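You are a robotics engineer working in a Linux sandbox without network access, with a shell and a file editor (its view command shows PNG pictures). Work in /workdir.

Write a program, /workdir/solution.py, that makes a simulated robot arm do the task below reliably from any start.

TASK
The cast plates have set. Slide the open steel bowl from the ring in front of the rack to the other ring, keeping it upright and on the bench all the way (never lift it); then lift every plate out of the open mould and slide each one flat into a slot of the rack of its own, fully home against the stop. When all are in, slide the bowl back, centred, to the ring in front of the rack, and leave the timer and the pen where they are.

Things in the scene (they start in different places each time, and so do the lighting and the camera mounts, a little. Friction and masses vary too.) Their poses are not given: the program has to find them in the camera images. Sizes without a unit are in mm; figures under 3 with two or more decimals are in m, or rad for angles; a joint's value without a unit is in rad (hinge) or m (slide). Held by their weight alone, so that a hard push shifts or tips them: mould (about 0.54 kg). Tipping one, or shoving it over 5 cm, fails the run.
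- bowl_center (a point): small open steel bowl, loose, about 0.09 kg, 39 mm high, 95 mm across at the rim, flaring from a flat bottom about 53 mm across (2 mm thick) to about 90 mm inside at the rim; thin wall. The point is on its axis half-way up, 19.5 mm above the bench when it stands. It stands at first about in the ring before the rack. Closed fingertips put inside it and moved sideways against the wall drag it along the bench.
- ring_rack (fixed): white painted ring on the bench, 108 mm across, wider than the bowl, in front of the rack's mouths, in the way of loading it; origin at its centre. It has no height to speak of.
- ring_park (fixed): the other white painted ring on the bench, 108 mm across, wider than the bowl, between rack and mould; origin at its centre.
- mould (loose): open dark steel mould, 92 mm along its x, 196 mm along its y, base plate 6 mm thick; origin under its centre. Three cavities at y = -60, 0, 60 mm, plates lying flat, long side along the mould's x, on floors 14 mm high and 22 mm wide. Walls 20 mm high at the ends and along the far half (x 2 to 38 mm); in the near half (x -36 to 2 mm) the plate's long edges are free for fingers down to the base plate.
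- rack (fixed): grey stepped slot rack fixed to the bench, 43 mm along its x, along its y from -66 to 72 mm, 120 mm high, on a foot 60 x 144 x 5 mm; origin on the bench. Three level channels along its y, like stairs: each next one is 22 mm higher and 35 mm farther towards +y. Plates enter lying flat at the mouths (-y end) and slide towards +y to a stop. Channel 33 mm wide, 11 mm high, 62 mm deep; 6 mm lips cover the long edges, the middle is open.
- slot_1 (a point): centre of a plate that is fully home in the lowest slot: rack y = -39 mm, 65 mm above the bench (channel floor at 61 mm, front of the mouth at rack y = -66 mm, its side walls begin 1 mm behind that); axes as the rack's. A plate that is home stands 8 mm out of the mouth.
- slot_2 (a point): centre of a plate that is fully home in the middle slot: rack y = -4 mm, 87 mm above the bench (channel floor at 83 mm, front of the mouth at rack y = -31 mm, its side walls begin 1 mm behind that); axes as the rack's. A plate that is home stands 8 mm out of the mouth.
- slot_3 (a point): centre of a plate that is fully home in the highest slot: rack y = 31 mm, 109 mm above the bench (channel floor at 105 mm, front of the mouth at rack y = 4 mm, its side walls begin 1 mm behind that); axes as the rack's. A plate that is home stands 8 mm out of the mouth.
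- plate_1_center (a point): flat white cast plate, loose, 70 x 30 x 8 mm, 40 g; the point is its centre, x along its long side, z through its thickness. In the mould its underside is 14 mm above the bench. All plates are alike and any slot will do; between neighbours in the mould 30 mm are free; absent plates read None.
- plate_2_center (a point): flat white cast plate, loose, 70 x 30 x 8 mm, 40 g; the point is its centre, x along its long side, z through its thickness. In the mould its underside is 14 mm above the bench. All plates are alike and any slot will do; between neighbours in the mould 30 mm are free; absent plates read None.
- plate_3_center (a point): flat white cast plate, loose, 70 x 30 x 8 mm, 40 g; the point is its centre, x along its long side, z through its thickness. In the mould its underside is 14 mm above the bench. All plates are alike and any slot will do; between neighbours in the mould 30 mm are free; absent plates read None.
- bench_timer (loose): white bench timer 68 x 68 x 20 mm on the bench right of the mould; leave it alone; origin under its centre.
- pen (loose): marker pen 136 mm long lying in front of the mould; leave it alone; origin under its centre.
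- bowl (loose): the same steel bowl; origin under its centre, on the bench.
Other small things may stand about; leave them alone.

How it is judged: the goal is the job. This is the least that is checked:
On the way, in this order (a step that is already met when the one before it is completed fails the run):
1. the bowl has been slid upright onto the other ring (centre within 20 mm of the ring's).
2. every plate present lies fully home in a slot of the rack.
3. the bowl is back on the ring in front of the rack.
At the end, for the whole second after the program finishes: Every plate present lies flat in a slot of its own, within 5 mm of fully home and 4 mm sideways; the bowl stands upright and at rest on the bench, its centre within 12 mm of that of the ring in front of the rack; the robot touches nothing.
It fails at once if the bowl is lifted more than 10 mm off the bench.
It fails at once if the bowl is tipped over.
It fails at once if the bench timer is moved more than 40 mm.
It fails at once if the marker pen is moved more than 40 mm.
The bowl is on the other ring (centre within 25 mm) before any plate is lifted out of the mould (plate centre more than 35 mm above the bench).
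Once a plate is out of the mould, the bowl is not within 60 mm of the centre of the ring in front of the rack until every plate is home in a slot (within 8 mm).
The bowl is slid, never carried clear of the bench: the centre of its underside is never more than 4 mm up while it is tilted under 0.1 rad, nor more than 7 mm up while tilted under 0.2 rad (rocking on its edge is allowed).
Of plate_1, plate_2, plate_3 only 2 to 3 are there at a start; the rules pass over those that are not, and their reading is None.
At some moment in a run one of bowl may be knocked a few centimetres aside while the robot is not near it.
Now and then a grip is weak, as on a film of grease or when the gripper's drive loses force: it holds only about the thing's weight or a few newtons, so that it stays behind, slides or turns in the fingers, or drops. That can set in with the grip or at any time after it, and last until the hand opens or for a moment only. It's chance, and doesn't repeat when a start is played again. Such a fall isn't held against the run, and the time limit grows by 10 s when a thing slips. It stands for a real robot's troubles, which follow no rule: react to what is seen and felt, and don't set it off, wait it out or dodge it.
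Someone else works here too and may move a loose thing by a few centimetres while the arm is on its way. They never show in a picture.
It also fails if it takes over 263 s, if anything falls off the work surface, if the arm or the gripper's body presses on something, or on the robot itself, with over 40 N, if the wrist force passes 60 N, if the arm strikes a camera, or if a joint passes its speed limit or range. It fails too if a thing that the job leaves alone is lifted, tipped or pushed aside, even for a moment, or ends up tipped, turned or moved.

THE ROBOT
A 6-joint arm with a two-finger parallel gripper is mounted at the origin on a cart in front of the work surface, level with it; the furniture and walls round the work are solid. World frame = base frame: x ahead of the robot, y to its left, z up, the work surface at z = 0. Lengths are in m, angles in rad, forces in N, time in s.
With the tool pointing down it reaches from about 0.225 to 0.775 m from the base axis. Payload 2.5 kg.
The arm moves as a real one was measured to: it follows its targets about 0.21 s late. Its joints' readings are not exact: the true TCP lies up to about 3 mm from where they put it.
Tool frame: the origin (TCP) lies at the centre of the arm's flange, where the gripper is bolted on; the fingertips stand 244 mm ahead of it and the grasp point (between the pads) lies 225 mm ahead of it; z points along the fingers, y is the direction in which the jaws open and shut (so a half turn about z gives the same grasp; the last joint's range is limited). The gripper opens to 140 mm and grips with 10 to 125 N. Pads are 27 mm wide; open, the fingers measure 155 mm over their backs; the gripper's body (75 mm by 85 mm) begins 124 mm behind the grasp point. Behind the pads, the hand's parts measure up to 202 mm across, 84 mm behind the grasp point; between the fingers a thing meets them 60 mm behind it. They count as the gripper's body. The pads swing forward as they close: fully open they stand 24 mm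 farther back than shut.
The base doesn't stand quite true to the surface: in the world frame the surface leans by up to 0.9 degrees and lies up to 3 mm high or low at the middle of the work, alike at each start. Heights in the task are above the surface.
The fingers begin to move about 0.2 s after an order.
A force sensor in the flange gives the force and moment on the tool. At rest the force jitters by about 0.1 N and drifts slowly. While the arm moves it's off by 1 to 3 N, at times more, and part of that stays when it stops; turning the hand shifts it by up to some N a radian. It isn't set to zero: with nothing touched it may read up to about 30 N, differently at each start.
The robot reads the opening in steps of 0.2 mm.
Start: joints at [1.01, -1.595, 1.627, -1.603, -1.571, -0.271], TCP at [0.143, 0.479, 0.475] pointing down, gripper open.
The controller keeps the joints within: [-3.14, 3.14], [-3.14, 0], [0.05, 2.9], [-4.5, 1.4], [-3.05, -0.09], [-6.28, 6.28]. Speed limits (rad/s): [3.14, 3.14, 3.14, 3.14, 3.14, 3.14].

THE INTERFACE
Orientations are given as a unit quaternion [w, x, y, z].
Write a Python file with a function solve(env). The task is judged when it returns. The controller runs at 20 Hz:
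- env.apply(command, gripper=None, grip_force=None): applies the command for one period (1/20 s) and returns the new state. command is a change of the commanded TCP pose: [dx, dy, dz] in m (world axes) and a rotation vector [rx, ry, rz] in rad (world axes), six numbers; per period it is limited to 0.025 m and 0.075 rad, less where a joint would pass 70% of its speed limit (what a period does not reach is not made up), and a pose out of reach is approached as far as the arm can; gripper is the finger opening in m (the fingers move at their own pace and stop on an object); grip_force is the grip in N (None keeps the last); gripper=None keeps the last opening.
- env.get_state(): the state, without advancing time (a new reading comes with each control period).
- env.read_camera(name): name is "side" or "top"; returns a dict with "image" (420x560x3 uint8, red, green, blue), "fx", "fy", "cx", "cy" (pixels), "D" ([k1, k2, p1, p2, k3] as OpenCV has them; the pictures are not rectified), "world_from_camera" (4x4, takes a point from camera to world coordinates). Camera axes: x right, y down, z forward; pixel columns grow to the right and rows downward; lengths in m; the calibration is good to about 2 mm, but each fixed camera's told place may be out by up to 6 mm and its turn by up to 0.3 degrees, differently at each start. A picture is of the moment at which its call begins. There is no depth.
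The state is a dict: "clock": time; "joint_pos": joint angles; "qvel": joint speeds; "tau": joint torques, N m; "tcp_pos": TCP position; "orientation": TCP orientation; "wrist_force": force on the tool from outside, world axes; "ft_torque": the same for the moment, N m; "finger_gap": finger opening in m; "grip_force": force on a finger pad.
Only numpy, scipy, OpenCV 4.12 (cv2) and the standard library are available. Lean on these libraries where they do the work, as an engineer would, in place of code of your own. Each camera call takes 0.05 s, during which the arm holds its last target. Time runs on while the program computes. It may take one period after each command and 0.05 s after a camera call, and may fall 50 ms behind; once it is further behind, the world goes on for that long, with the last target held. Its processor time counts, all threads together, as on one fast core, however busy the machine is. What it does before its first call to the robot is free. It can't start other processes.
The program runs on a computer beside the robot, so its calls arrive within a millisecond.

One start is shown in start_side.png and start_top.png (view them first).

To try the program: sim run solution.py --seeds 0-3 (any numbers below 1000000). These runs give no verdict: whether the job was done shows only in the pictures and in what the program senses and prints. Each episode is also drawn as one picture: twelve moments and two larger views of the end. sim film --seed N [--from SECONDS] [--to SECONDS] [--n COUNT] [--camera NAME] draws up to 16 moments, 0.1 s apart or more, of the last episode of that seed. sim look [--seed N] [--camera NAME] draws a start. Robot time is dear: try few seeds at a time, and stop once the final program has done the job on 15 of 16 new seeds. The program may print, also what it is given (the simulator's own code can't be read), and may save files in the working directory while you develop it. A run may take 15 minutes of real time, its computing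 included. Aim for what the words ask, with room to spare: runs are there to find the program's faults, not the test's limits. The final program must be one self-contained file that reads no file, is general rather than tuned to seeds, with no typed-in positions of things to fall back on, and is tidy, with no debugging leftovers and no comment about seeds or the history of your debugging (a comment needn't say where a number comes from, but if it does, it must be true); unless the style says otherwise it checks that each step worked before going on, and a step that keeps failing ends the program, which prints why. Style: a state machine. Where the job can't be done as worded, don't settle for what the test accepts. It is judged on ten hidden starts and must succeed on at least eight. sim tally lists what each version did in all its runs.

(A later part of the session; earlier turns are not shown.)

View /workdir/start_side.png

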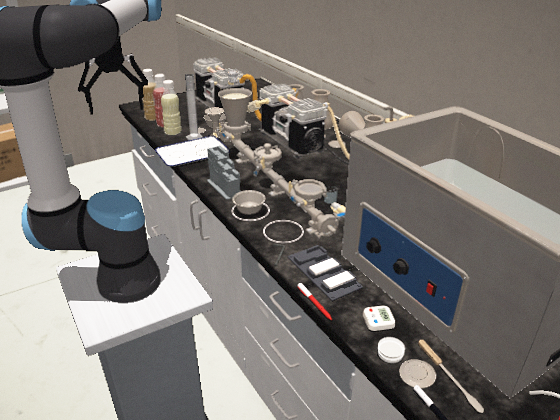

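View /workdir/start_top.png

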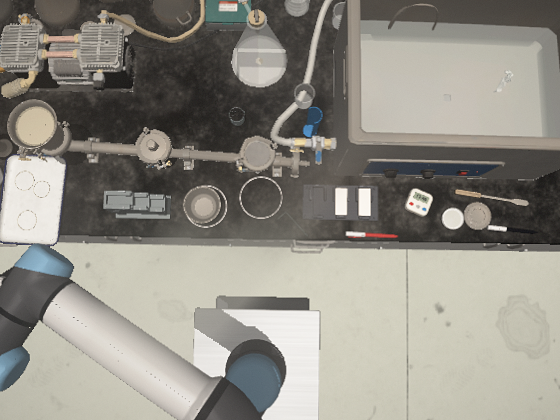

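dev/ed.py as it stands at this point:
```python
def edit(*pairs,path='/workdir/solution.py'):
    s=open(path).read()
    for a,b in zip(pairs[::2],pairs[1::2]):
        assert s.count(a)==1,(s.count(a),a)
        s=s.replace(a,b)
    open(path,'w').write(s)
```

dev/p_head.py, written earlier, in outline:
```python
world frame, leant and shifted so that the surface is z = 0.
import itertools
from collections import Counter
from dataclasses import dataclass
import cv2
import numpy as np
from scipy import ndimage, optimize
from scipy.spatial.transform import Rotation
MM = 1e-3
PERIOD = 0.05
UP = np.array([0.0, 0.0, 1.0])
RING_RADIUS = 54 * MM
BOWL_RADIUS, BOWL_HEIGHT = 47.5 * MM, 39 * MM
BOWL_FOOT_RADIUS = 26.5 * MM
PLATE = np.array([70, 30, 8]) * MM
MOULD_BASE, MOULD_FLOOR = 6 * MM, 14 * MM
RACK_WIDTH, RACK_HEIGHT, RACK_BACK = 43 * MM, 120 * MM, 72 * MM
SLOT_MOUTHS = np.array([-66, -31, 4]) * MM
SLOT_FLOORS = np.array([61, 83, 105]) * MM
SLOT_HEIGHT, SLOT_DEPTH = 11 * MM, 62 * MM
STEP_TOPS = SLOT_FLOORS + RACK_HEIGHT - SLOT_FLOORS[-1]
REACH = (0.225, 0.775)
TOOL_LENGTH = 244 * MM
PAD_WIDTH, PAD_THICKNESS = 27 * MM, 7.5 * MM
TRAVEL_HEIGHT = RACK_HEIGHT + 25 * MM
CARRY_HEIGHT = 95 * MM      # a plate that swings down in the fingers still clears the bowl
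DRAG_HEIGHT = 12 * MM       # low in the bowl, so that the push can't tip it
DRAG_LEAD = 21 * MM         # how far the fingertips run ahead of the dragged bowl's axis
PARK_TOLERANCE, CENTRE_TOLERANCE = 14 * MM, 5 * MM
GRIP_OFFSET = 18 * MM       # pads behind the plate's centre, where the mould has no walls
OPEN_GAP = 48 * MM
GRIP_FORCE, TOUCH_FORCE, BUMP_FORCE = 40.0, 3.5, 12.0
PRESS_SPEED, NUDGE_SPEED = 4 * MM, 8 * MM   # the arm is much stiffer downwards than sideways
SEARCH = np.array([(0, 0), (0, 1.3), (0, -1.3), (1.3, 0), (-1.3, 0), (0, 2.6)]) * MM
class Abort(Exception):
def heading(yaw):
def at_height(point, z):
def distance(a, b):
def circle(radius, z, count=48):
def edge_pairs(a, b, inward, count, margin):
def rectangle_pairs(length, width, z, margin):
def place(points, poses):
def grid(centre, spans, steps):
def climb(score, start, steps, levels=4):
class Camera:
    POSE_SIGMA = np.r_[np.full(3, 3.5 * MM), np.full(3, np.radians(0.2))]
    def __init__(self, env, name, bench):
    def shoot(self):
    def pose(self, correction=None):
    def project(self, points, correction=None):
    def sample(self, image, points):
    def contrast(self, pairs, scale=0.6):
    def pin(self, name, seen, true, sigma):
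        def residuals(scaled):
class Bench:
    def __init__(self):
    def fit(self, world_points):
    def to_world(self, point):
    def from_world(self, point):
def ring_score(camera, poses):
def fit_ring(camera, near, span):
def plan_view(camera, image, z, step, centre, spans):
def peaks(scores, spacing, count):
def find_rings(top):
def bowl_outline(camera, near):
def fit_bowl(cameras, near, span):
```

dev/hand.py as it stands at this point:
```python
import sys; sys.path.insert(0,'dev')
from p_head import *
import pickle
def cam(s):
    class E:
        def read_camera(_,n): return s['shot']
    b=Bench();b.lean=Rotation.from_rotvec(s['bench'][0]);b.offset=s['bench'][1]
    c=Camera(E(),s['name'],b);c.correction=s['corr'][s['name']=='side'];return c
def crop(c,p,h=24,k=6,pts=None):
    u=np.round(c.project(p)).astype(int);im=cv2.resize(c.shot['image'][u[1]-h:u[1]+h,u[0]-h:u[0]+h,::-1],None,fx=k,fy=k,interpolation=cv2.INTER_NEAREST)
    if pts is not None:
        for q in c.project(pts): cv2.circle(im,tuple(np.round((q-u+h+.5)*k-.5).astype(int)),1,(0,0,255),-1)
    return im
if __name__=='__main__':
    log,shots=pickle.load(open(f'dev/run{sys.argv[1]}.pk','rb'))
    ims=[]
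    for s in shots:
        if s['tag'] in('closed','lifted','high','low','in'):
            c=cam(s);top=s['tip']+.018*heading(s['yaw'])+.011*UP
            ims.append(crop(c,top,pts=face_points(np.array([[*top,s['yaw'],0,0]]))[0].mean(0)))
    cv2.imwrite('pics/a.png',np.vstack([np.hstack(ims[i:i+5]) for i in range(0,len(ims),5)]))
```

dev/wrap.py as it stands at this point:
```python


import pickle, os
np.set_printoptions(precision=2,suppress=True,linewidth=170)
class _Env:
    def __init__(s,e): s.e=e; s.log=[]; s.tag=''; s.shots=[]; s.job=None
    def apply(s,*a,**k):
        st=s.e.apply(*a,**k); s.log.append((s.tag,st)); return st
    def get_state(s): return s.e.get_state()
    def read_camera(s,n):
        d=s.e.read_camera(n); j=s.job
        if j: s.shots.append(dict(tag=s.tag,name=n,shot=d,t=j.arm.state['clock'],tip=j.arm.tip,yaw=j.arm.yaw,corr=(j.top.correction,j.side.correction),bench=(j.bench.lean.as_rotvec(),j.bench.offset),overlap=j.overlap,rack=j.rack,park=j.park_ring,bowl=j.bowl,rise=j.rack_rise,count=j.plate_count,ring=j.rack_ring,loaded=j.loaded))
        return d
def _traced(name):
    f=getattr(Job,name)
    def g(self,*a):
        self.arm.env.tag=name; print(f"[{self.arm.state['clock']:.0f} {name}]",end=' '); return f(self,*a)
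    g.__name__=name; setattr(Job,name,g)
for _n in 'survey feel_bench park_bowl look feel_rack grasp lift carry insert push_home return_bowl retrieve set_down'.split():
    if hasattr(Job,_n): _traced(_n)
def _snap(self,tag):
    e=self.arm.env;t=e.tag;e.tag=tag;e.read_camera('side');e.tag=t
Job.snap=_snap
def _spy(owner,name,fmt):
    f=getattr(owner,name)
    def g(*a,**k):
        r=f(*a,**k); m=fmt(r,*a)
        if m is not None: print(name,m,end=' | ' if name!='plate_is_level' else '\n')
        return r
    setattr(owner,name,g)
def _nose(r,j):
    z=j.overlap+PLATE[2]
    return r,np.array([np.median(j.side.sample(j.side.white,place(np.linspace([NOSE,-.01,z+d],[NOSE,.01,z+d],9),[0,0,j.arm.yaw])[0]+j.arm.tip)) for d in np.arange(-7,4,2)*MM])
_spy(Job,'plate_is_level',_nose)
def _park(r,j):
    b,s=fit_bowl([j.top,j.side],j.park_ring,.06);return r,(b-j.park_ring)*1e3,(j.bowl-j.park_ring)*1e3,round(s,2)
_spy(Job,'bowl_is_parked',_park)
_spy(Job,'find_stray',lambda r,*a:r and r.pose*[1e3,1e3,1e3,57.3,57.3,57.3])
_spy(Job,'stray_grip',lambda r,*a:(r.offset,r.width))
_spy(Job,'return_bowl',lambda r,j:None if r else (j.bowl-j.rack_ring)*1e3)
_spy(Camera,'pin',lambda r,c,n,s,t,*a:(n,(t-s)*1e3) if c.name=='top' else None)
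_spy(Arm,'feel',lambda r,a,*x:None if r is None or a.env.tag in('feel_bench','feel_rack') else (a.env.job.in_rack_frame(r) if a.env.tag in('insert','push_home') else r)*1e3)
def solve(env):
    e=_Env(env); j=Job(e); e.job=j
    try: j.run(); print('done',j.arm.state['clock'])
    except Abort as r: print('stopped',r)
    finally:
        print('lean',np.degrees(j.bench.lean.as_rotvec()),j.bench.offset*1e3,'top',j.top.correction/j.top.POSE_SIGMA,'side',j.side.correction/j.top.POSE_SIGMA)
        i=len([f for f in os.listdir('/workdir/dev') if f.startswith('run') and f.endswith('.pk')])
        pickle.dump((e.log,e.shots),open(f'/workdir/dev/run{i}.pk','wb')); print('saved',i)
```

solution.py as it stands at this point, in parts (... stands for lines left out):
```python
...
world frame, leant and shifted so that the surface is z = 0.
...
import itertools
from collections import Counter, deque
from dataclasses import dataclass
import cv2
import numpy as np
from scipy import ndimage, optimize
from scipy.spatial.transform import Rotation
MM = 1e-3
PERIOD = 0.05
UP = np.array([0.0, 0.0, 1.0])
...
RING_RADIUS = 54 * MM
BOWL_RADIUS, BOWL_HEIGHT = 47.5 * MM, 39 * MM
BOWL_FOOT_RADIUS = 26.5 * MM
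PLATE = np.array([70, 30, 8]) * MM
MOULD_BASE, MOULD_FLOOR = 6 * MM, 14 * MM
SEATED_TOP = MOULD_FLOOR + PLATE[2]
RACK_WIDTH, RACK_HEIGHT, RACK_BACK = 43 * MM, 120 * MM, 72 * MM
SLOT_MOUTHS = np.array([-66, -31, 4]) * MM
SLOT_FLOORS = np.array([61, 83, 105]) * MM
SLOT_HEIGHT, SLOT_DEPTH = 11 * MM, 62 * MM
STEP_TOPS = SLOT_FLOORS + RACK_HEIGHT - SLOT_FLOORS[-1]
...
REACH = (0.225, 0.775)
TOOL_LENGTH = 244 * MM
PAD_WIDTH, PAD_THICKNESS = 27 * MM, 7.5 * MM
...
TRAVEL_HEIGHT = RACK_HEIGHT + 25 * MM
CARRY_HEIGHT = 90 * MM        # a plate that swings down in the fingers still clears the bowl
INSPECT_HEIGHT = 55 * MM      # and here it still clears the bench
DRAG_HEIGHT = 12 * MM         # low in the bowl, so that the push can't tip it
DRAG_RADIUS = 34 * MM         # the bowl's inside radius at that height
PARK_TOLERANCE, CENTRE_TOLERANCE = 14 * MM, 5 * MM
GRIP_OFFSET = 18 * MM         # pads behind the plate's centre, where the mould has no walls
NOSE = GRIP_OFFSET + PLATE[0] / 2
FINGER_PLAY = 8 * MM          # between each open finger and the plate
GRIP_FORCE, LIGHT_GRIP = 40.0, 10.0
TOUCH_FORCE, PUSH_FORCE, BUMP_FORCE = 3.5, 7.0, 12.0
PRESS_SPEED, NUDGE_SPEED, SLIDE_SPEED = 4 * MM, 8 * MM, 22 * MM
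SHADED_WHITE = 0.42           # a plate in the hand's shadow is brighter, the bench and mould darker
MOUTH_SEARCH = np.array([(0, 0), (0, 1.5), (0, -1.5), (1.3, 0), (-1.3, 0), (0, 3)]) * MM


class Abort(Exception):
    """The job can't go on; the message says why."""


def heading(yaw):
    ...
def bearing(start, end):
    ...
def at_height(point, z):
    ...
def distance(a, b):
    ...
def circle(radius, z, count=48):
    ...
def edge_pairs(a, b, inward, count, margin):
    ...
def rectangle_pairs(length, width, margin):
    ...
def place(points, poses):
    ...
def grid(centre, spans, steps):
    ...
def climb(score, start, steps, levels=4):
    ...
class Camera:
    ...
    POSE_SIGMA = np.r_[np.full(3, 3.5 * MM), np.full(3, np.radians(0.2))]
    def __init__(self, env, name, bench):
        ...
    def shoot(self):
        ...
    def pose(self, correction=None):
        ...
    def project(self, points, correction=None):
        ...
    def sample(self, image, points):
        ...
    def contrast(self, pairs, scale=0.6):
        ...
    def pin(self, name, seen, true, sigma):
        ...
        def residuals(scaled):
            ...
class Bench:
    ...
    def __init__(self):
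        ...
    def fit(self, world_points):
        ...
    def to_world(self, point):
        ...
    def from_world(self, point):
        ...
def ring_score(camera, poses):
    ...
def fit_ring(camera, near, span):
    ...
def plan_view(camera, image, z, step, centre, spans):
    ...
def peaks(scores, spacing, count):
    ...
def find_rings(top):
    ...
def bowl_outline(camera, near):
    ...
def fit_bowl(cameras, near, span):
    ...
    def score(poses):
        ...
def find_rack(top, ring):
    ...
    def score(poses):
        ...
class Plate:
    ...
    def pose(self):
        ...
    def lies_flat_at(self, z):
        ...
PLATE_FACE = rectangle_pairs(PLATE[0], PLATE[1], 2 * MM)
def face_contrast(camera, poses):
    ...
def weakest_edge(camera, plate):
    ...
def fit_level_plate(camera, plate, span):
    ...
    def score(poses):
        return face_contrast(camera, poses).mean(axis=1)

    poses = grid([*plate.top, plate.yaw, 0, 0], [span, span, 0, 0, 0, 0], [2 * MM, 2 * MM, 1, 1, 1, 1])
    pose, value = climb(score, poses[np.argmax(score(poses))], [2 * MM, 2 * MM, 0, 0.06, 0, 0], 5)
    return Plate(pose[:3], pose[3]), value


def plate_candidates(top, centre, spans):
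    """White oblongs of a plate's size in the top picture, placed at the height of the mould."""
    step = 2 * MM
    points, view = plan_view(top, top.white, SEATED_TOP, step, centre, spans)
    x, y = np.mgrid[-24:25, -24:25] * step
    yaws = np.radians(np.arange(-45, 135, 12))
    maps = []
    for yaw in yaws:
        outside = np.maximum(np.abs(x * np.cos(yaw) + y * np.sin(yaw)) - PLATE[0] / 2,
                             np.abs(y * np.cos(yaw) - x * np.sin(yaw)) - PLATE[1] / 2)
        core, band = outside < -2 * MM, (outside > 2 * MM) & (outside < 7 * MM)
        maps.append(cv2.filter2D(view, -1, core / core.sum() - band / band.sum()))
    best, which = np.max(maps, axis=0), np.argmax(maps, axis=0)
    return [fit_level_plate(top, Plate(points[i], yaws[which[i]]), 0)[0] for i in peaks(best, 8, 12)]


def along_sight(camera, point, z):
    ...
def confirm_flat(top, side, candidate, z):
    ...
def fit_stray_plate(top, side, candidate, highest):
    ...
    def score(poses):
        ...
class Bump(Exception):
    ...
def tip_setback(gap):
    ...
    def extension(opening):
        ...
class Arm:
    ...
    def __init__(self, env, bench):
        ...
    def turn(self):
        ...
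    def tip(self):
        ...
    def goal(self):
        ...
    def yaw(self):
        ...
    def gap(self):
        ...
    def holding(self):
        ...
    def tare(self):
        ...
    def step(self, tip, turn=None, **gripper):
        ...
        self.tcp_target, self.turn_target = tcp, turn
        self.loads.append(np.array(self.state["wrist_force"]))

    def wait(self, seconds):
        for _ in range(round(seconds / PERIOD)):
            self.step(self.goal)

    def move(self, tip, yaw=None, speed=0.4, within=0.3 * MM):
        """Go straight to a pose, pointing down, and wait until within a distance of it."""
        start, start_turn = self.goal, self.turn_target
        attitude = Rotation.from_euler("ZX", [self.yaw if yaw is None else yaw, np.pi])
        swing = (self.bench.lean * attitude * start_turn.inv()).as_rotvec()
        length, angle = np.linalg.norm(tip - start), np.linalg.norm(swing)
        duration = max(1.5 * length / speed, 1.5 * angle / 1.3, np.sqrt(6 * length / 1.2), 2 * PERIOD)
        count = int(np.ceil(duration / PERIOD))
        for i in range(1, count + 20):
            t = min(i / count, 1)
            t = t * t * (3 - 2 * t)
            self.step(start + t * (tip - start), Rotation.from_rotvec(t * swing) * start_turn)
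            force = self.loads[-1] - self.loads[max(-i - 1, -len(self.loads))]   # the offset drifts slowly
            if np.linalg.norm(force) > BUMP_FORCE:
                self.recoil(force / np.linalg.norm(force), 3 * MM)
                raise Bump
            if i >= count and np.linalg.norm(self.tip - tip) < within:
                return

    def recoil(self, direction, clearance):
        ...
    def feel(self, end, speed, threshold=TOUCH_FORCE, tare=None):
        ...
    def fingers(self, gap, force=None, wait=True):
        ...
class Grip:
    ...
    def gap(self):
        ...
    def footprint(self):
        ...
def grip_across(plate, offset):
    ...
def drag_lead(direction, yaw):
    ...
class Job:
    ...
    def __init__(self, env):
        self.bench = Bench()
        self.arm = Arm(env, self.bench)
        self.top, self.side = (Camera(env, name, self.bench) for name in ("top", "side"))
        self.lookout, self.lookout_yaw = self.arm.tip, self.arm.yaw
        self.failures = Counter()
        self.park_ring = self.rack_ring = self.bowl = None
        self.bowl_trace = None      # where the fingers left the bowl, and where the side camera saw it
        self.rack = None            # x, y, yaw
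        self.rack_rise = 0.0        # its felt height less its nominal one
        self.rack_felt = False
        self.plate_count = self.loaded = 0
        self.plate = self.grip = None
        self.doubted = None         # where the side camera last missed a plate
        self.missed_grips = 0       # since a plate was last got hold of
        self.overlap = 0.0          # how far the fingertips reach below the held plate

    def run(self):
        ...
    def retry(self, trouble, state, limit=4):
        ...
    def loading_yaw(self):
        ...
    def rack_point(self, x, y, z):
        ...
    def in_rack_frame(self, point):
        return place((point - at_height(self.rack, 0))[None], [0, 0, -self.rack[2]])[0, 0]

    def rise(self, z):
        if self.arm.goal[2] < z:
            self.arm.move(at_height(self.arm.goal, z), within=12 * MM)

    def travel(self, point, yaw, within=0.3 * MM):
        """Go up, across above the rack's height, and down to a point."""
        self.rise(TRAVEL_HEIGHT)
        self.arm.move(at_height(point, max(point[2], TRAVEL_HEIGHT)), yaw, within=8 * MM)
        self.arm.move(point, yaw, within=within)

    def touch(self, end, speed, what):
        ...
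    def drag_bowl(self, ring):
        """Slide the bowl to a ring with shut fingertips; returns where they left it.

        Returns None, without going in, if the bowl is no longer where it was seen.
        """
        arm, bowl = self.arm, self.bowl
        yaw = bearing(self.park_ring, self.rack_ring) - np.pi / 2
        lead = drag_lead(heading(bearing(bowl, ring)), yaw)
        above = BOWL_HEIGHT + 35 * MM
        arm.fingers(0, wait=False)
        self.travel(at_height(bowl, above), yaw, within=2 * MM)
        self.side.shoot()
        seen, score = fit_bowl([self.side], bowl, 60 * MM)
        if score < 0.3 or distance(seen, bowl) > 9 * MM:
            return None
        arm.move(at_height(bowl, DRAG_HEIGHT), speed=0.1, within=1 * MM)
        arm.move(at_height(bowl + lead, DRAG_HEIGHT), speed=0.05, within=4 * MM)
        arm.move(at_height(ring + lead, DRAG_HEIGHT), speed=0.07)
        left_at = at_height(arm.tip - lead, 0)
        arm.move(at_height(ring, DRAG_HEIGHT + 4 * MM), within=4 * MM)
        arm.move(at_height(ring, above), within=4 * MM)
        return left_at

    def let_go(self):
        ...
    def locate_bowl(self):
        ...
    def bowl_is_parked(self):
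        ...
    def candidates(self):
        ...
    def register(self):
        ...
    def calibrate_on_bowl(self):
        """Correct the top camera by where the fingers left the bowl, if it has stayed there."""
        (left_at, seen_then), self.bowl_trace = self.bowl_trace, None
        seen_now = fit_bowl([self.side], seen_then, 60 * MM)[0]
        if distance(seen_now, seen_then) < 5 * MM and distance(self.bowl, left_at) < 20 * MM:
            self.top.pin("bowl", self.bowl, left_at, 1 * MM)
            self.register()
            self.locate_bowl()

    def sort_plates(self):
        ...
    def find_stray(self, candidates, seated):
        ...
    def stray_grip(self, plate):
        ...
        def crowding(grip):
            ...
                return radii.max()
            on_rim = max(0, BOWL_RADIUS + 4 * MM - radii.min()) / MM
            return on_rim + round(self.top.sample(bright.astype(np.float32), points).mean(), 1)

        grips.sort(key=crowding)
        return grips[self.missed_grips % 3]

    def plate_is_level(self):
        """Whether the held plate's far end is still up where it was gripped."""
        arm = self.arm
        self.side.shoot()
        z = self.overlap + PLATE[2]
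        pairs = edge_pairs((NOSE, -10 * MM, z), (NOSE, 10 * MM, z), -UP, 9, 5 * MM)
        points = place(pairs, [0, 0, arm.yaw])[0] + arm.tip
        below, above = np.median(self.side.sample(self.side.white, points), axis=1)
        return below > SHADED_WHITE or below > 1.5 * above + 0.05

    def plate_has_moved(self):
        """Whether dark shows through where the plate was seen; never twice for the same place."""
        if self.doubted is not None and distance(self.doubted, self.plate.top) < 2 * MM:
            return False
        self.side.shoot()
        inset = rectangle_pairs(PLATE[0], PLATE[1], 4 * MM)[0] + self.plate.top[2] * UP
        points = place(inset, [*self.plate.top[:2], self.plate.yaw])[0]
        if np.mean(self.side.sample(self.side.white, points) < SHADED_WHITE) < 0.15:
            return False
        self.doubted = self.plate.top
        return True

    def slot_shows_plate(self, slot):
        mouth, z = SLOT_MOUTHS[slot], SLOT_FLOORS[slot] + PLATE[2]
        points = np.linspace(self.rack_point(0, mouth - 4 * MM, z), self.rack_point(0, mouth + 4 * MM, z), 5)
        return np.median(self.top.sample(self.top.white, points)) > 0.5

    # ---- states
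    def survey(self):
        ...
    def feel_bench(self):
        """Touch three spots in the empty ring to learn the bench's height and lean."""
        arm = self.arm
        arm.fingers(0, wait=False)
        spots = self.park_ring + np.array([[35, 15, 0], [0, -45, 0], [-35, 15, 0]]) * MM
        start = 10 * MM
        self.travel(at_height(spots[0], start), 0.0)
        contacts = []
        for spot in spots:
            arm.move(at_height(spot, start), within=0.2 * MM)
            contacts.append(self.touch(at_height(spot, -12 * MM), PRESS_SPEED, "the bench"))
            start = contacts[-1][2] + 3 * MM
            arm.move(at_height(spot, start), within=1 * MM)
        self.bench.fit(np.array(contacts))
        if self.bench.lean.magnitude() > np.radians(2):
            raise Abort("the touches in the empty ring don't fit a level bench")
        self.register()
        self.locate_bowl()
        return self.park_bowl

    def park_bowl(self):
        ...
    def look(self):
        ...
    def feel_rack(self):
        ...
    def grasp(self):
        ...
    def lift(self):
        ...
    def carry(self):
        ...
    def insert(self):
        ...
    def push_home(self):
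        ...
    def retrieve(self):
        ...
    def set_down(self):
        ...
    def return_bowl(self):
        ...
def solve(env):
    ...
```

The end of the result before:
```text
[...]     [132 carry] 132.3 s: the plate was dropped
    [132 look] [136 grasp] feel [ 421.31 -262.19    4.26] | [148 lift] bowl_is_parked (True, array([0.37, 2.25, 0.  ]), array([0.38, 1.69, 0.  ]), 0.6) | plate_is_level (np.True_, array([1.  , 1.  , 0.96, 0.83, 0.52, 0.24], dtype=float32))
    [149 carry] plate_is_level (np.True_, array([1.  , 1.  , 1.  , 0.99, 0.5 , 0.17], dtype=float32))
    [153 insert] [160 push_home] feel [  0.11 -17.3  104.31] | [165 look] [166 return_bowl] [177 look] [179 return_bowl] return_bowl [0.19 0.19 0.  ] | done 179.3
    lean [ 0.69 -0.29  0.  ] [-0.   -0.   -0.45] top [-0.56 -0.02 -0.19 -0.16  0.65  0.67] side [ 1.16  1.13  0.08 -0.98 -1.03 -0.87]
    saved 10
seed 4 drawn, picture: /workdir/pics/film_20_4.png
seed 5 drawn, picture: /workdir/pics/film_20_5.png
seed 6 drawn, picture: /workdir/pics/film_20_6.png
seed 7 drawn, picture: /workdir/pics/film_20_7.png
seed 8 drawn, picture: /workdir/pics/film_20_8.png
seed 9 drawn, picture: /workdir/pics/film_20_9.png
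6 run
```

```bash
cd /workdir; sim film --seed 6 --from 2 --to 5 --n 4; python3 - <<'E'
import sys; sys.path.insert(0,'/workdir/dev')
from hand import *
np.set_printoptions(precision=1,suppress=True,linewidth=170)
log,shots=pickle.load(open(f'/workdir/dev/run5.pk','rb'))
for t,s in log[68:88]: print(t,round(s['clock'],2),(s['tcp_pos']-[0,0,.244])*1e3,s['wrist_force'])
print(shots[0]['park'],shots[0]['ring'])
ims=[]
log,shots=pickle.load(open(f'/workdir/dev/run6.pk','rb'))
S=[s for s in shots if s['tag']=='grasp']
ims+=[crop(cam(s),s['tip']+.02*heading(s['yaw'])-.04*UP,pts=place(rectangle_pairs(.07,.03,0,.004)[0]+.022*UP,[*(s['tip']+.018*heading(s['yaw']))[:2],s['yaw']])[0]) for s in S]
for k in (2,3,4,6,7,8,9,10):
    log,shots=pickle.load(open(f'/workdir/dev/run{k}.pk','rb'))
    S=[s for s in shots if s['tag']=='lift' and s['name']=='side']
    for s in (S[0],S[-2]):
        pad=np.array([[x,y,z] for x,y in((-.0135,-.015),(.0135,-.0225)) for z in np.arange(0,.03,.003)])
        ims.append(crop(cam(s),s['tip']+.01*heading(s['yaw']),h=18,k=8,pts=place(pad,[0,0,s['yaw']])[0]+s['tip']))
while len(ims)%5: ims.append(ims[0]*0)
cv2.imwrite('/workdir/pics/a.png',np.vstack([np.hstack(ims[i:i+5]) for i in range(0,len(ims),5)]))
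E
```

View /workdir/pics/a.png

View /workdir/pics/film_20_6.png

```text
picture: /workdir/pics/part_0_6.png
feel_bench 3.62 [473.5   2.4  15.1] [-5.6 -3.3 12. ]
feel_bench 3.67 [473.5   2.   14.1] [-3.5  1.1  1.4]
feel_bench 3.73 [473.4   1.6  14.5] [-4.6 10.9  2.3]
feel_bench 3.77 [473.4   1.3  15.5] [-4.6 13.   2.1]
feel_bench 3.83 [473.4   0.8  16.5] [-4.3 13.   2.1]
feel_bench 3.88 [473.5   0.4  17.2] [-4.5 13.1  1.8]
feel_bench 3.92 [473.4   0.2  17.7] [-4.4 13.5  1.4]
feel_bench 3.98 [473.5  -0.   18. ] [-4.3 13.9  1.5]
feel_bench 4.03 [473.5  -0.1  18.2] [-4.4 13.5  1.7]
feel_bench 4.08 [473.5  -0.2  18.4] [-4.3 13.6  1.9]
feel_bench 4.12 [473.5  -0.2  18.5] [-4.4 13.4  1.2]
feel_bench 4.17 [473.5  -0.3  18.6] [-4.4 13.8  1.6]
feel_bench 4.22 [473.5  -0.3  18.6] [-3.9 13.3  1.8]
feel_bench 4.28 [473.5  -0.3  18.6] [-4.2 13.5  1.7]
look 4.33 [473.5  -0.3  18.6] [-4.3 13.4  1.7]
look 4.38 [473.4  -0.3  18.7] [-4.3 13.7  1.4]
look 4.42 [473.5  -0.3  19.3] [-4.4 13.5  1.2]
look 4.47 [473.4  -0.3  20.9] [-4.3 12.9  0.6]
look 4.53 [473.4  -0.3  23.9] [-4.7 12.8  1.3]
look 4.58 [473.5  -0.3  28.4] [-4.6 12.7  1.1]
[ 0.4 -0.   0. ] [0.4 0.1 0. ]
```

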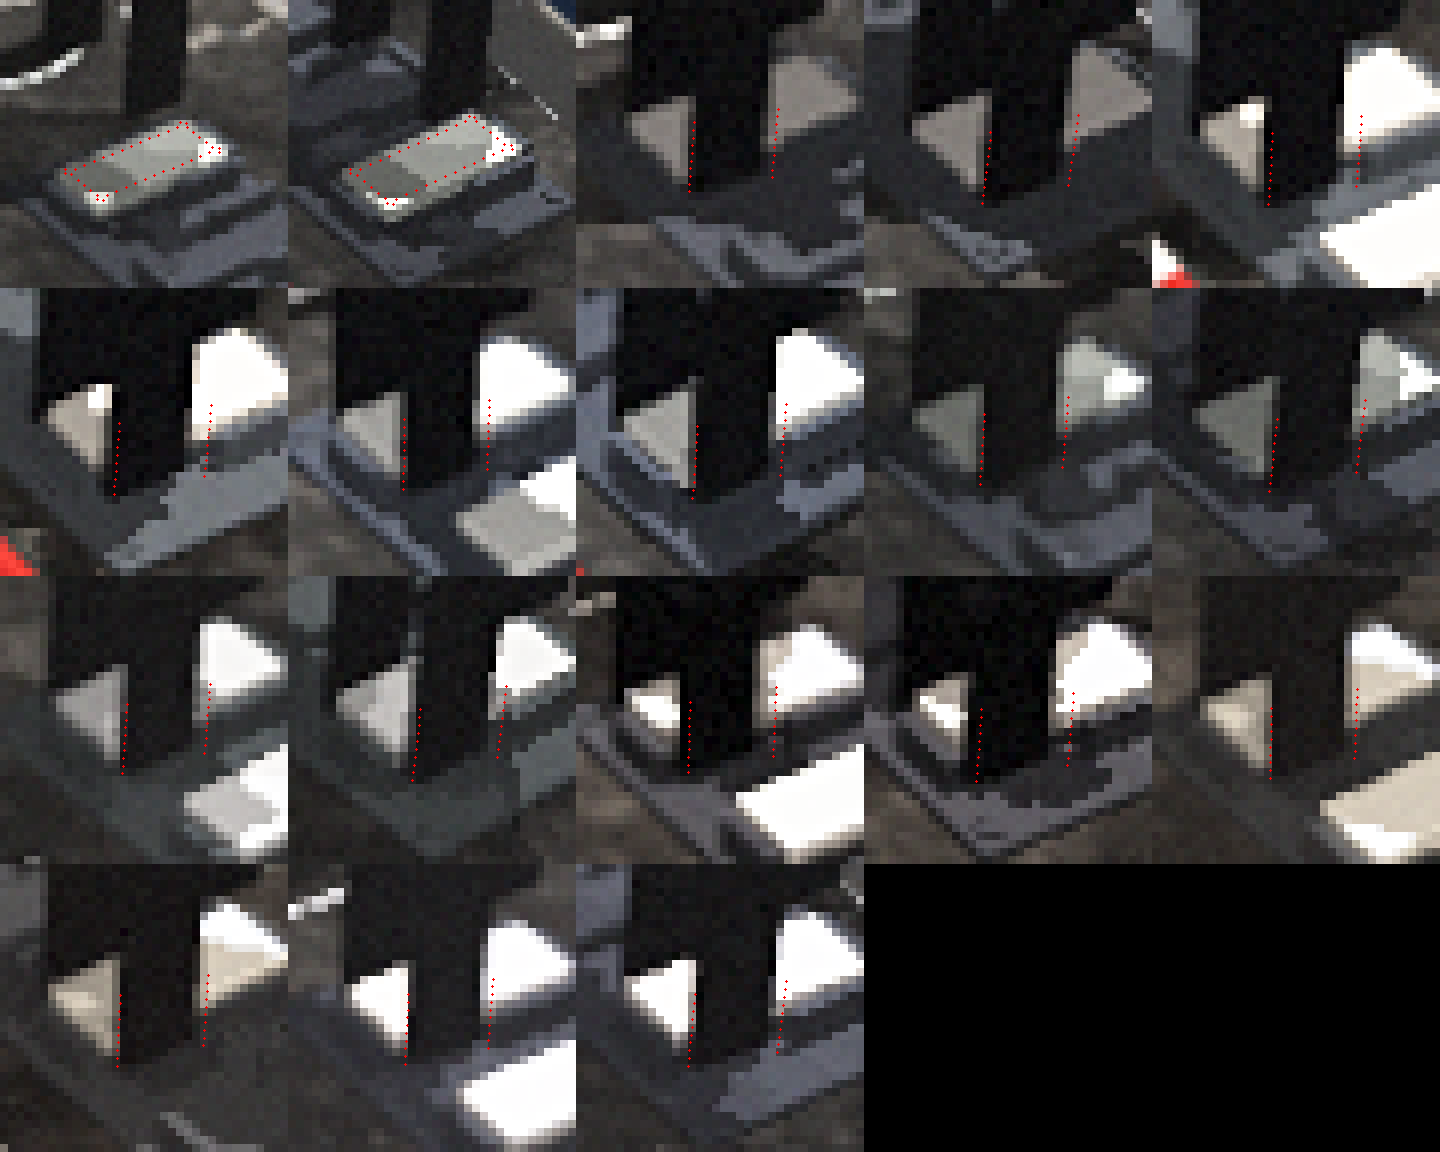

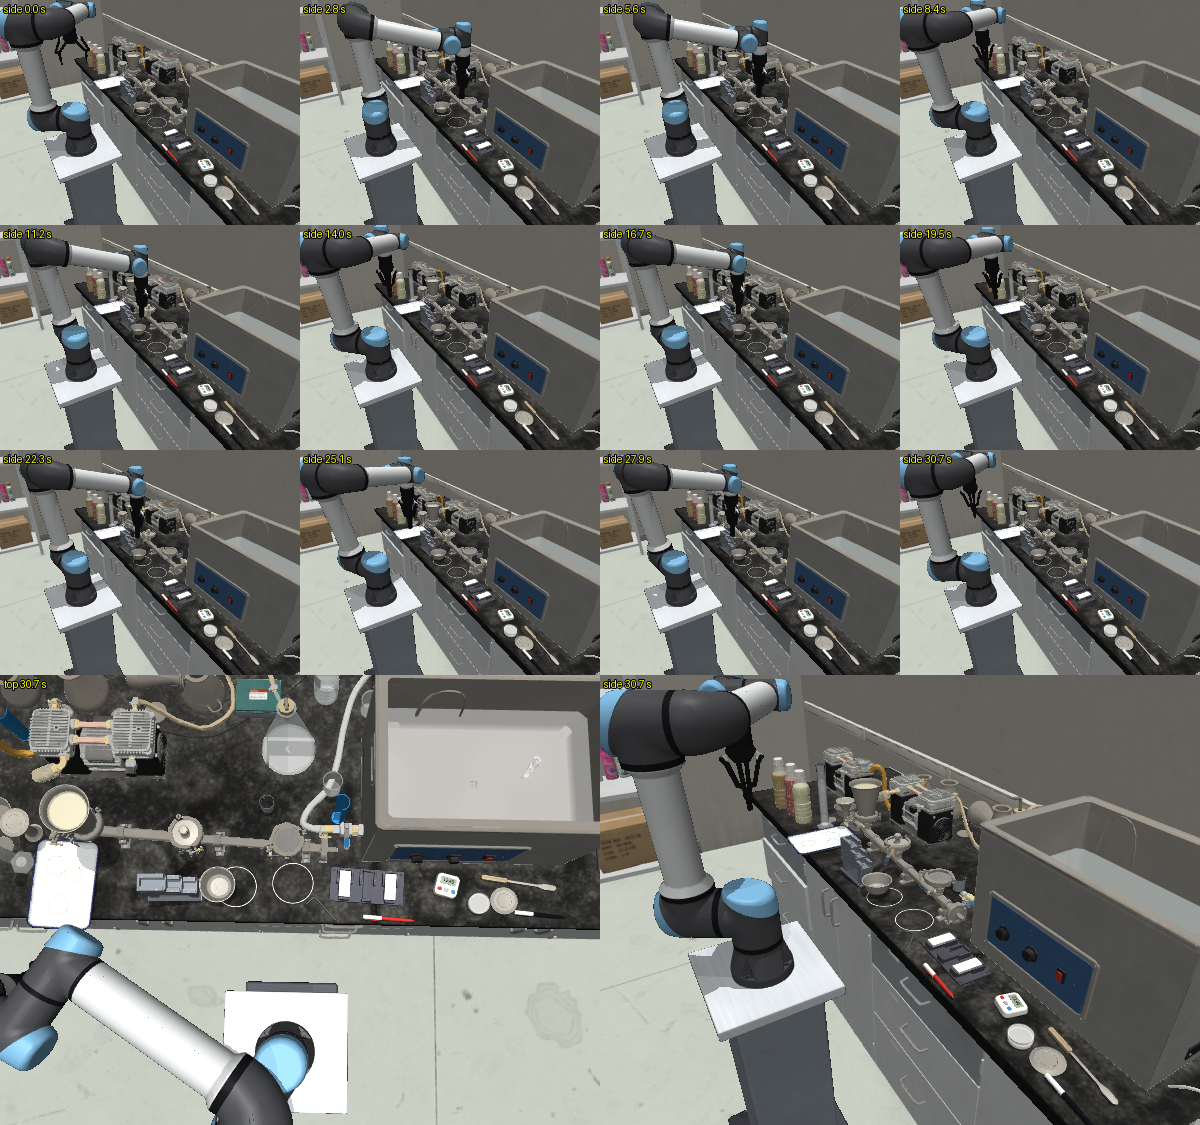

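```bash
cd /workdir; python3 - <<'E'
import sys; sys.path.insert(0,'dev')
from ed import edit
s=open('solution.py').read()
a=s.index('    def plate_is_level'); b=s.index('    def slot_shows_plate')
s=s[:a]+'''    def plate_is_level(self):
        self.side.shoot()
        return nose_is_up(self.side, self.arm.tip + (self.overlap + PLATE[2]) * UP, self.arm.yaw)

    def plate_has_moved(self):
        """Whether the side camera misses the plate; a doubt that a look has cleared isn't raised again."""
        if self.doubted is not None and distance(self.doubted, self.plate.top) < 2 * MM:
            return False
        self.side.shoot()
        if visible_edges(self.side, self.plate) >= 3:
            return False
        self.doubted = self.plate.top
        return True

'''+s[b:]
open('solution.py','w').write(s)
edit('''def plate_candidates(''','''def visible_edges(camera, plate):
    """How many of a level plate's four edges show where they should, in light or in shadow."""
    pairs = place(rectangle_pairs(PLATE[0], PLATE[1], 4 * MM), [*plate.top[:2], plate.yaw])[0] + plate.top[2] * UP
    facing = (pairs[1] - pairs[0]) @ (camera.pose()[1] - plate.top) > 0
    pairs[1, facing] -= PLATE[2] * UP
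    return int((np.median(camera.contrast(pairs[None]).reshape(4, -1), axis=1) > 0.4).sum())


def nose_is_up(camera, held_at, yaw):
    """Whether a held plate's far end is level with `held_at`, its upper face between the pads."""
    edge = place(np.linspace([NOSE, -10 * MM, 0], [NOSE, 10 * MM, 0], 9), [0, 0, yaw])[0] + held_at
    body, nose, beyond = (np.median(camera.sample(camera.white, edge + z * MM * UP)) for z in (-8, -3.5, 5))
    return nose > 0.45 or (nose > 0.85 * body and nose > 1.3 * beyond)


def plate_candidates(''',
'''SHADED_WHITE = 0.42           # a plate in the hand's shadow is brighter, the bench and mould darker
''','',
'''        """Correct the top camera by where the fingers left the bowl, if it has stayed there."""
        (left_at, seen_then), self.bowl_trace = self.bowl_trace, None
        seen_now = fit_bowl([self.side], seen_then, 60 * MM)[0]
        if distance(seen_now, seen_then) < 5 * MM and distance(self.bowl, left_at) < 20 * MM:
            self.top.pin("bowl", self.bowl, left_at, 1 * MM)
''','''        """Correct the top camera by where the fingers left the bowl, allowing for a knock since."""
        (left_at, seen_then), self.bowl_trace = self.bowl_trace, None
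        knock = fit_bowl([self.side], self.bowl, 12 * MM)[0] - seen_then
        seen = self.bowl - knock if np.linalg.norm(knock) > 5 * MM else self.bowl
        if distance(seen, left_at) < 20 * MM:
            self.top.pin("bowl", seen, left_at, 1 * MM)
''',
'''[[35, 15, 0], [0, -45, 0], [-35, 15, 0]]''','''[[8, 12, 0], [8, -42, 0], [-36, -10, 0]]''',
'''to learn the bench's height and lean."""''','''to learn the bench's height and lean.

        The spots keep away from the ring's far side, where there is no room for the hand.
        """''',
'''        self.locate_bowl()
        if self.bowl_trace:''','''        if not self.bench_felt:
            return self.feel_bench
        self.locate_bowl()
        if self.bowl_trace:''',
'''        self.rack_felt = False
''','''        self.bench_felt = self.rack_felt = False
''',
'''        self.register()
        self.locate_bowl()
        return self.park_bowl''','''        self.bench_felt = True
        self.register()
        self.locate_bowl()
        return self.park_bowl''')
E
sed -i 's/from p_head import \*/sys.path.insert(0,"."); from solution import */' dev/hand.py
cat > dev/t3.py <<'E'
import sys; sys.path.insert(0,'dev')
from hand import *
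np.set_printoptions(precision=0,suppress=True,linewidth=170)
for k in (2,3,4,5,6,7,8,9,10):
    log,shots=pickle.load(open(f'dev/run{k}.pk','rb'))
    out=[];ns=[];kn=[]
    for i,s in enumerate(shots):
        c=cam(s)
        if s['tag']=='grasp':
            p=at_height(s['tip']+.018*heading(s['yaw']),.022)
            sh=[visible_edges(c,Plate(p+d*heading(a),s['yaw']))>=3 for d in(.012,.02,.03,.045) for a in np.arange(12)*np.pi/6]
            out.append((visible_edges(c,Plate(p,s['yaw'])),np.reshape(sh,(4,-1)).sum(1).tolist()))
        if s['name']=='side' and (s['tag']=='carry' or s['tag']=='lift' and shots[i-1]['name']=='side'):
            ns.append(''.join(str(int(nose_is_up(c,s['tip']+(.011+d)*UP,s['yaw']))) for d in(0,.002,.005,.01,.02)))
        if s['tag']=='park_bowl': kn.append(str((s['bowl'])[:2]*1e3))
    print(k,out,ns,'\n    ',kn,shots[-1]['park']*1e3)
E
python3 dev/t3.py
```

```text
2 [(4, [0, 0, 0, 0]), (4, [0, 1, 0, 0])] ['11000', '11000', '11001', '11000'] 
     ['[407. 133.]', '[407. 133.]', '[389. -10.]'] [434.   1.   0.]
3 [(4, [3, 1, 0, 0]), (4, [2, 2, 0, 0])] ['11100', '11100', '11100', '11100'] 
     ['[421. 182.]', '[421. 182.]', '[405. -27.]'] [433.  -2.   0.]
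4 [(4, [3, 0, 1, 0]), (4, [2, 0, 1, 0]), (4, [1, 0, 1, 0])] ['11100', '11100', '11100', '11100', '11100', '11100'] 
     ['[410. 138.]', '[410. 138.]', '[466. -21.]'] [430.  -0.   0.]
5 [] [] 
     ['[423. 142.]', '[424. 185.]', '[424. 185.]', '[424. 185.]'] [438. -12.   0.]
6 [(4, [0, 1, 1, 0]), (4, [0, 1, 1, 0])] ['11000', '11000', '11101', '11000'] 
     ['[420. 178.]', '[366. 194.]', '[366. 194.]'] [432.  -3.   0.]
7 [(4, [0, 0, 1, 0]), (4, [0, 1, 0, 0]), (4, [0, 0, 0, 0])] ['11101', '11100', '11101', '11100', '11100', '11100'] 
     ['[410. 154.]', '[410. 154.]'] [435.   0.   0.]
8 [(4, [2, 0, 0, 0]), (4, [2, 0, 0, 0]), (4, [3, 0, 0, 0]), (4, [2, 1, 0, 0])] ['11100', '11100', '00000', '11100', '11100', '11100', '11100'] 
     ['[408. 159.]', '[408. 159.]', '[463. -14.]'] [429.   2.   0.]
9 [(4, [0, 0, 0, 0]), (4, [0, 0, 0, 0])] ['11100', '11100', '11100', '11100'] 
     ['[427. 169.]', '[427. 169.]', '[451.  28.]'] [432.  -4.   0.]
10 [(4, [1, 0, 0, 0]), (4, [2, 0, 0, 0]), (4, [2, 0, 0, 0]), (4, [3, 0, 0, 0])] ['11100', '11000', '11100', '11000', '00000', '11000', '11000'] 
     ['[446. 138.]', '[446. 138.]', '[411. -34.]'] [431.  -8.   0.]
```

```bash
cd /workdir; python3 - <<'E'
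import sys; sys.path.insert(0,'dev')
from ed import edit
edit('''speed=0.4, within=0.3 * MM):
        """Go straight to a pose, pointing down, and wait until within a distance of it."""''','''speed=0.4, within=0.3 * MM, tilt=0.0):
        """Go straight to a pose and wait until within a distance of it.

        The hand points down, or leans back towards the robot by `tilt`.
        """''',
'''Rotation.from_euler("ZX", [self.yaw if yaw is None else yaw, np.pi])''','''Rotation.from_euler("YZX", [-tilt, self.yaw if yaw is None else yaw, np.pi])''',
'''        arm.move(at_height(bowl, DRAG_HEIGHT), speed=0.1, within=1 * MM)
        arm.move(at_height(bowl + lead, DRAG_HEIGHT), speed=0.05, within=4 * MM)
        arm.move(at_height(ring + lead, DRAG_HEIGHT), speed=0.07)
''','''        arm.move(at_height(bowl, DRAG_HEIGHT), yaw, speed=0.1, within=1 * MM, tilt=tilt)
        arm.move(at_height(bowl + lead, DRAG_HEIGHT), yaw, speed=0.05, within=4 * MM, tilt=tilt)
        arm.move(at_height(ring + lead, DRAG_HEIGHT), yaw, speed=0.07)
''',
'''        self.travel(at_height(bowl, above), yaw, within=2 * MM)
''','''        self.travel(at_height(bowl, above), yaw, within=2 * MM, tilt=tilt)
''',
'''        above = BOWL_HEIGHT + 35 * MM
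''','''        tilt = 0.22 if bowl[0] > self.park_ring[0] + 18 * MM else 0.0   # clear of the pipes behind the rings
        above = BOWL_HEIGHT + 35 * MM
''',
'def travel(self, point, yaw, within=0.3 * MM):','def travel(self, point, yaw, within=0.3 * MM, tilt=0.0):',
'''yaw, within=8 * MM)
        self.arm.move(point, yaw, within=within)''','''yaw, within=8 * MM, tilt=tilt)
        self.arm.move(point, yaw, within=within, tilt=tilt)''')
edit('''_spy(Job,'plate_is_level',_nose)''','',"_spy(Job,'bowl_is_parked',_park)","",path='dev/wrap.py')
E
cat > dev/inject.py <<'E'

_plain=_Env.apply
def _apply(s,cmd,**k):
    j=s.job
    if not hasattr(s,'plan'):
        rng=np.random.default_rng(); s.plan=[PLAN[i] for i in rng.permutation(len(PLAN))]; s.left=0; s.done=set()
    if j and s.tag in('carry','insert') and j.loaded not in s.done and len(s.done)<MAXN and j.arm.holding:
        kind,v,gap,n=s.plan[0]; t=j.arm.tip
        hit={'z':t[2]>v and s.tag=='carry','y':t[1]-j.park_ring[1]>v and s.tag=='carry','i':s.tag=='insert' and j.in_rack_frame(t)[1]+NOSE-SLOT_MOUTHS[j.loaded]>v}[kind]
        if hit: s.done.add(j.loaded); s.left=n+1; k['gripper']=gap; print('\nINJECT',s.plan.pop(0),t*1e3)
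    if s.left:
        s.left-=1
        if not s.left: k['gripper']=j.arm.gap_order
    return _plain(s,cmd,**k)
_Env.apply=_apply
Job.return_bowl=lambda self:None
E
(cat solution.py dev/wrap.py dev/inject.py; echo "MAXN=3;PLAN=[('z',.04,.031,5),('y',-.2,.031,5),('y',-.16,.031,5),('y',-.125,.031,5),('y',-.09,.031,5),('y',-.05,.031,5),('y',0,.031,5),('y',.08,.031,5)]") > dev/d.py; sim run dev/d.py --seeds 6,2,4,9
```

```text
seed 6: ran (158.72 s, 2.57 s of it while the program computed)
  peaks (forces smoothed over 0.04 s; joint_speed as a share of its limit): {'wrist_N': 31.87, 'joint_speed': 0.44}; upsets: ['bowl knocked at 8.0 s']
  printed:
    [0 survey] [0 feel_bench] [12 park_bowl] 15.0 s: the bowl was moved
    [15 look] 17.4 s: the bowl is off the other ring
    [17 park_bowl] [28 look] pin ('bowl', array([-0.03,  3.29,  0.  ])) | [31 feel_rack] pin ('rack', array([ 0.77,  0.14, -0.14])) | [52 look] [54 grasp] feel [ 417.92 -144.66    4.52] | [66 lift] [67 carry] 
    INJECT ('y', 0, 0.031, 5) [422.81   5.79  89.97]
    69.3 s: the plate was dropped
    [69 look] find_stray [430.1  124.36   8.    23.13   0.     0.  ] | stray_grip (0.018000000000000002, np.float64(0.03)) | [72 grasp] feel [413.56 117.34  -1.51] | [80 lift] [81 carry] [84 insert] [89 push_home] feel [  0.09 -87.4   59.88] | [94 look] [97 grasp] feel [ 411.38 -264.61    4.51] | [108 lift] [110 carry] 
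    INJECT ('y', -0.09, 0.031, 5) [418.13 -98.    90.11]
    112.5 s: the plate was dropped
    [113 look] find_stray [434.97  -6.79  36.5   73.72 -15.76  -2.15] | stray_grip (0, np.float64(0.03)) | [115 retrieve] [123 set_down] feel [424.39 159.8    8.25] | [129 look] find_stray [431.87 161.86   8.    91.52   0.     0.  ] | stray_grip (0.018000000000000002, np.float64(0.03)) | [132 grasp] feel [432.39 143.87  -1.47] | [140 lift] [141 carry] [144 insert] [150 push_home] feel [  0.11 -52.34  81.87] | [155 look] done 157.025
    lean [ 0.78 -0.18  0.  ] [0.   0.   0.43] top [ 0.03  0.3   0.02  0.46  0.   -0.11] side [-0.1  -0.49 -0.06 -0.68  0.21  0.82]
    saved 11
seed 2: stopped at 122.52 s: the arm or the gripper's body pressed on something with over 40 N (gripper body on ultrasonic_bath_c8) (122.52 s, 3.84 s of it while the program computed)
  peaks (forces smoothed over 0.04 s; joint_speed as a share of its limit): {'wrist_N': 41.13, 'joint_speed': 0.5}; upsets: ['bowl knocked at 44.2 s']
  printed:
    [0 survey] [0 feel_bench] [12 park_bowl] [22 look] pin ('bowl', array([-5.65, -0.71,  0.  ])) | [25 feel_rack] pin ('rack', array([0.28, 0.09, 0.11])) | [45 look] 47.5 s: the bowl is off the other ring
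    [47 park_bowl] [56 look] [58 grasp] feel [ 402.04 -155.5     4.45] | [70 lift] 73.0 s: the plate slipped as it was lifted
    [73 look] [77 grasp] feel [ 401.95 -155.31    4.46] | [88 lift] [89 carry] 
    INJECT ('y', -0.125, 0.031, 5) [ 403.28 -121.4    89.89]
    91.7 s: the plate was dropped
    [92 look] find_stray [ 434.45 -393.59   12.5     7.73    8.59    6.45] | stray_grip (0, np.float64(0.07)) | [94 retrieve] 98.8 s: unexpected contact in retrieve
    [99 look] find_stray [ 434.2  -393.84   13.      7.66    8.59    6.45] | stray_grip (0, np.float64(0.07)) | [102 retrieve] 107.0 s: unexpected contact in retrieve
    [107 look] find_stray [ 434.45 -393.59   12.5     7.73    8.59    6.45] | stray_grip (0, np.float64(0.07)) | [110 retrieve] 115.1 s: unexpected contact in retrieve
    [115 look] find_stray [ 434.7  -393.09   12.      7.73    8.59    6.45] | stray_grip (0, np.float64(0.07)) | [118 retrieve] lean [ 0.73 -0.19  0.  ] [0.   0.   0.26] top [-0.49 -0.06 -0.07 -0.08  0.73 -0.07] side [-0.1  -0.   -0.65 -0.83  0.42 -0.27]
    saved 12
seed 4: stopped at 235.21 s: the arm or the gripper's body pressed on something with over 40 N (gripper body on ultrasonic_bath_c8) (235.21 s, 4.14 s of it while the program computed)
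  peaks (forces smoothed over 0.04 s; joint_speed as a share of its limit): {'wrist_N': 44.9, 'joint_speed': 0.51}
  printed:
    [0 survey] [0 feel_bench] [12 park_bowl] [22 look] pin ('bowl', array([8.04, 0.65, 0.  ])) | [25 feel_rack] pin ('rack', array([-2.65,  0.97, -0.06])) | [45 look] [48 grasp] feel [ 410.71 -169.18    4.44] | [59 lift] [60 carry] 
    INJECT ('y', 0.08, 0.031, 5) [419.76  85.71  90.06]
    63.7 s: the plate was dropped
    [64 look] find_stray [424.89 167.66   8.    46.71   0.     0.  ] | stray_grip (0.018000000000000002, np.float64(0.03)) | [66 grasp] feel [412.59 154.57  -1.48] | [74 lift] [76 carry] [78 insert] [83 push_home] feel [  0.14 -87.38  59.99] | [88 look] [90 grasp] feel [ 416.74 -228.3     4.45] | [102 lift] [103 carry] 
    INJECT ('y', -0.16, 0.031, 5) [ 418.27 -149.93   90.08]
    106.2 s: the plate was dropped
    [106 look] find_stray [452.04 -87.81   8.    33.85   0.     0.  ] | stray_grip (0.018000000000000002, np.float64(0.03)) | [108 grasp] feel [437.24 -97.92   3.4 ] | 116.0 s: the fingers did not get down beside the plate
    [116 look] find_stray [452.04 -87.81   8.    33.85   0.     0.  ] | stray_grip (0, np.float64(0.03)) | [119 retrieve] feel [452.07 -87.82  -1.52] | [130 set_down] [137 look] find_stray [420.85 166.27   8.    85.5    0.     0.  ] | stray_grip (0.018000000000000002, np.float64(0.03)) | [139 grasp] feel [419.5  148.38  -1.45] | [148 lift] [149 carry] [151 insert] [157 push_home] feel [  0.14 -52.3   81.98] | [162 look] [164 grasp] feel [ 422.84 -287.25    4.46] | [176 lift] [177 carry] 
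    INJECT ('z', 0.04, 0.031, 5) [ 422.85 -287.27   41.21]
    180.4 s: the plate was dropped
    [180 look] [183 grasp] feel [ 409.72 -260.38   18.2 ] | 190.5 s: the fingers did not get down beside the plate
    [190 look] [194 grasp] feel [ 409.71 -260.36   18.03] | 202.3 s: the fingers did not get down beside the plate
    [202 look] [206 retrieve] feel [ 409.7  -260.3    18.12] | 214.1 s: the fallen plate was missed
    [214 look] find_stray [ 433.83 -266.19   19.    -49.3   -10.03    4.3 ] | stray_grip (0.018000000000000002, np.float64(0.03)) | [218 retrieve] feel [ 422.32 -252.85   18.21] | 226.4 s: the fallen plate was missed
    [226 look] 227.4 s: unexpected contact in look
    [227 look] find_stray [ 441.23 -258.47   19.    113.59    8.59   -6.45] | stray_grip (0, np.float64(0.03)) | [231 retrieve] lean [ 0.75 -0.22  0.  ] [0.   0.   0.13] top [ 0.57  0.09  0.32  0.01 -1.04  0.67] side [ 0.72  2.87 -0.36 -0.43 -0.55 -0.7 ]
    saved 13
seed 9: stopped at 191.84 s: the arm or the gripper's body pressed on something with over 40 N (gripper body on ultrasonic_bath_c8) (191.84 s, 2.58 s of it while the program computed)
  peaks (forces smoothed over 0.04 s; joint_speed as a share of its limit): {'wrist_N': 43.85, 'joint_speed': 0.55}; upsets: ['bowl knocked at 43.1 s']
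  printed:
    [0 survey] [0 feel_bench] [12 park_bowl] [22 look] pin ('bowl', array([-4.76, -0.15,  0.  ])) | [25 feel_rack] pin ('rack', array([-2.94, -0.54,  0.04])) | [45 look] 47.4 s: the bowl is off the other ring
    [47 park_bowl] [55 look] [58 grasp] feel [ 415.11 -145.92    4.45] | [70 lift] [71 carry] 
    INJECT ('z', 0.04, 0.031, 5) [ 415.12 -145.93   41.19]
    73.3 s: the plate was dropped
    [73 look] [76 grasp] feel [ 415.26 -147.4     4.5 ] | [87 lift] [88 carry] [92 insert] [97 push_home] feel [  0.14 -87.41  60.1 ] | [102 look] [105 grasp] feel [ 418.18 -205.79    4.44] | [116 lift] [117 carry] 
    INJECT ('y', -0.16, 0.031, 5) [ 420.39 -166.91   89.94]
    120.1 s: the plate was dropped
    [120 look] find_stray [441.84 -64.52   8.     8.37   0.     0.  ] | stray_grip (0, np.float64(0.07)) | [122 retrieve] feel [441.96 -64.52  -3.33] | [134 set_down] [141 look] find_stray [433.63 157.83   8.    94.92   0.     0.  ] | stray_grip (0.018000000000000002, np.float64(0.03)) | [144 grasp] feel [435.33 139.94  -1.39] | [152 lift] [154 carry] [156 insert] [162 push_home] feel [  0.13 -52.35  82.08] | [167 look] [169 grasp] feel [ 421.46 -265.58    4.36] | [181 lift] [182 carry] 
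    INJECT ('y', -0.09, 0.031, 5) [428.74 -84.11  90.14]
    185.4 s: the plate was dropped
    [185 look] find_stray [ 435.92 -394.14   12.5   -10.54   14.32   17.91] | stray_grip (0, np.float64(0.07)) | [188 retrieve] lean [ 0.74 -0.21  0.  ] [0.   0.   0.16] top [-0.55 -0.02 -0.18 -0.17  0.62  0.72] side [ 1.13  0.99  0.11 -0.91 -1.01 -0.87]
    saved 14
seed 2 drawn, picture: /workdir/pics/film_24_2.png
seed 4 drawn, picture: /workdir/pics/film_24_4.png
seed 6 drawn, picture: /workdir/pics/film_24_6.png
seed 9 drawn, picture: /workdir/pics/film_24_9.png
4 run
```

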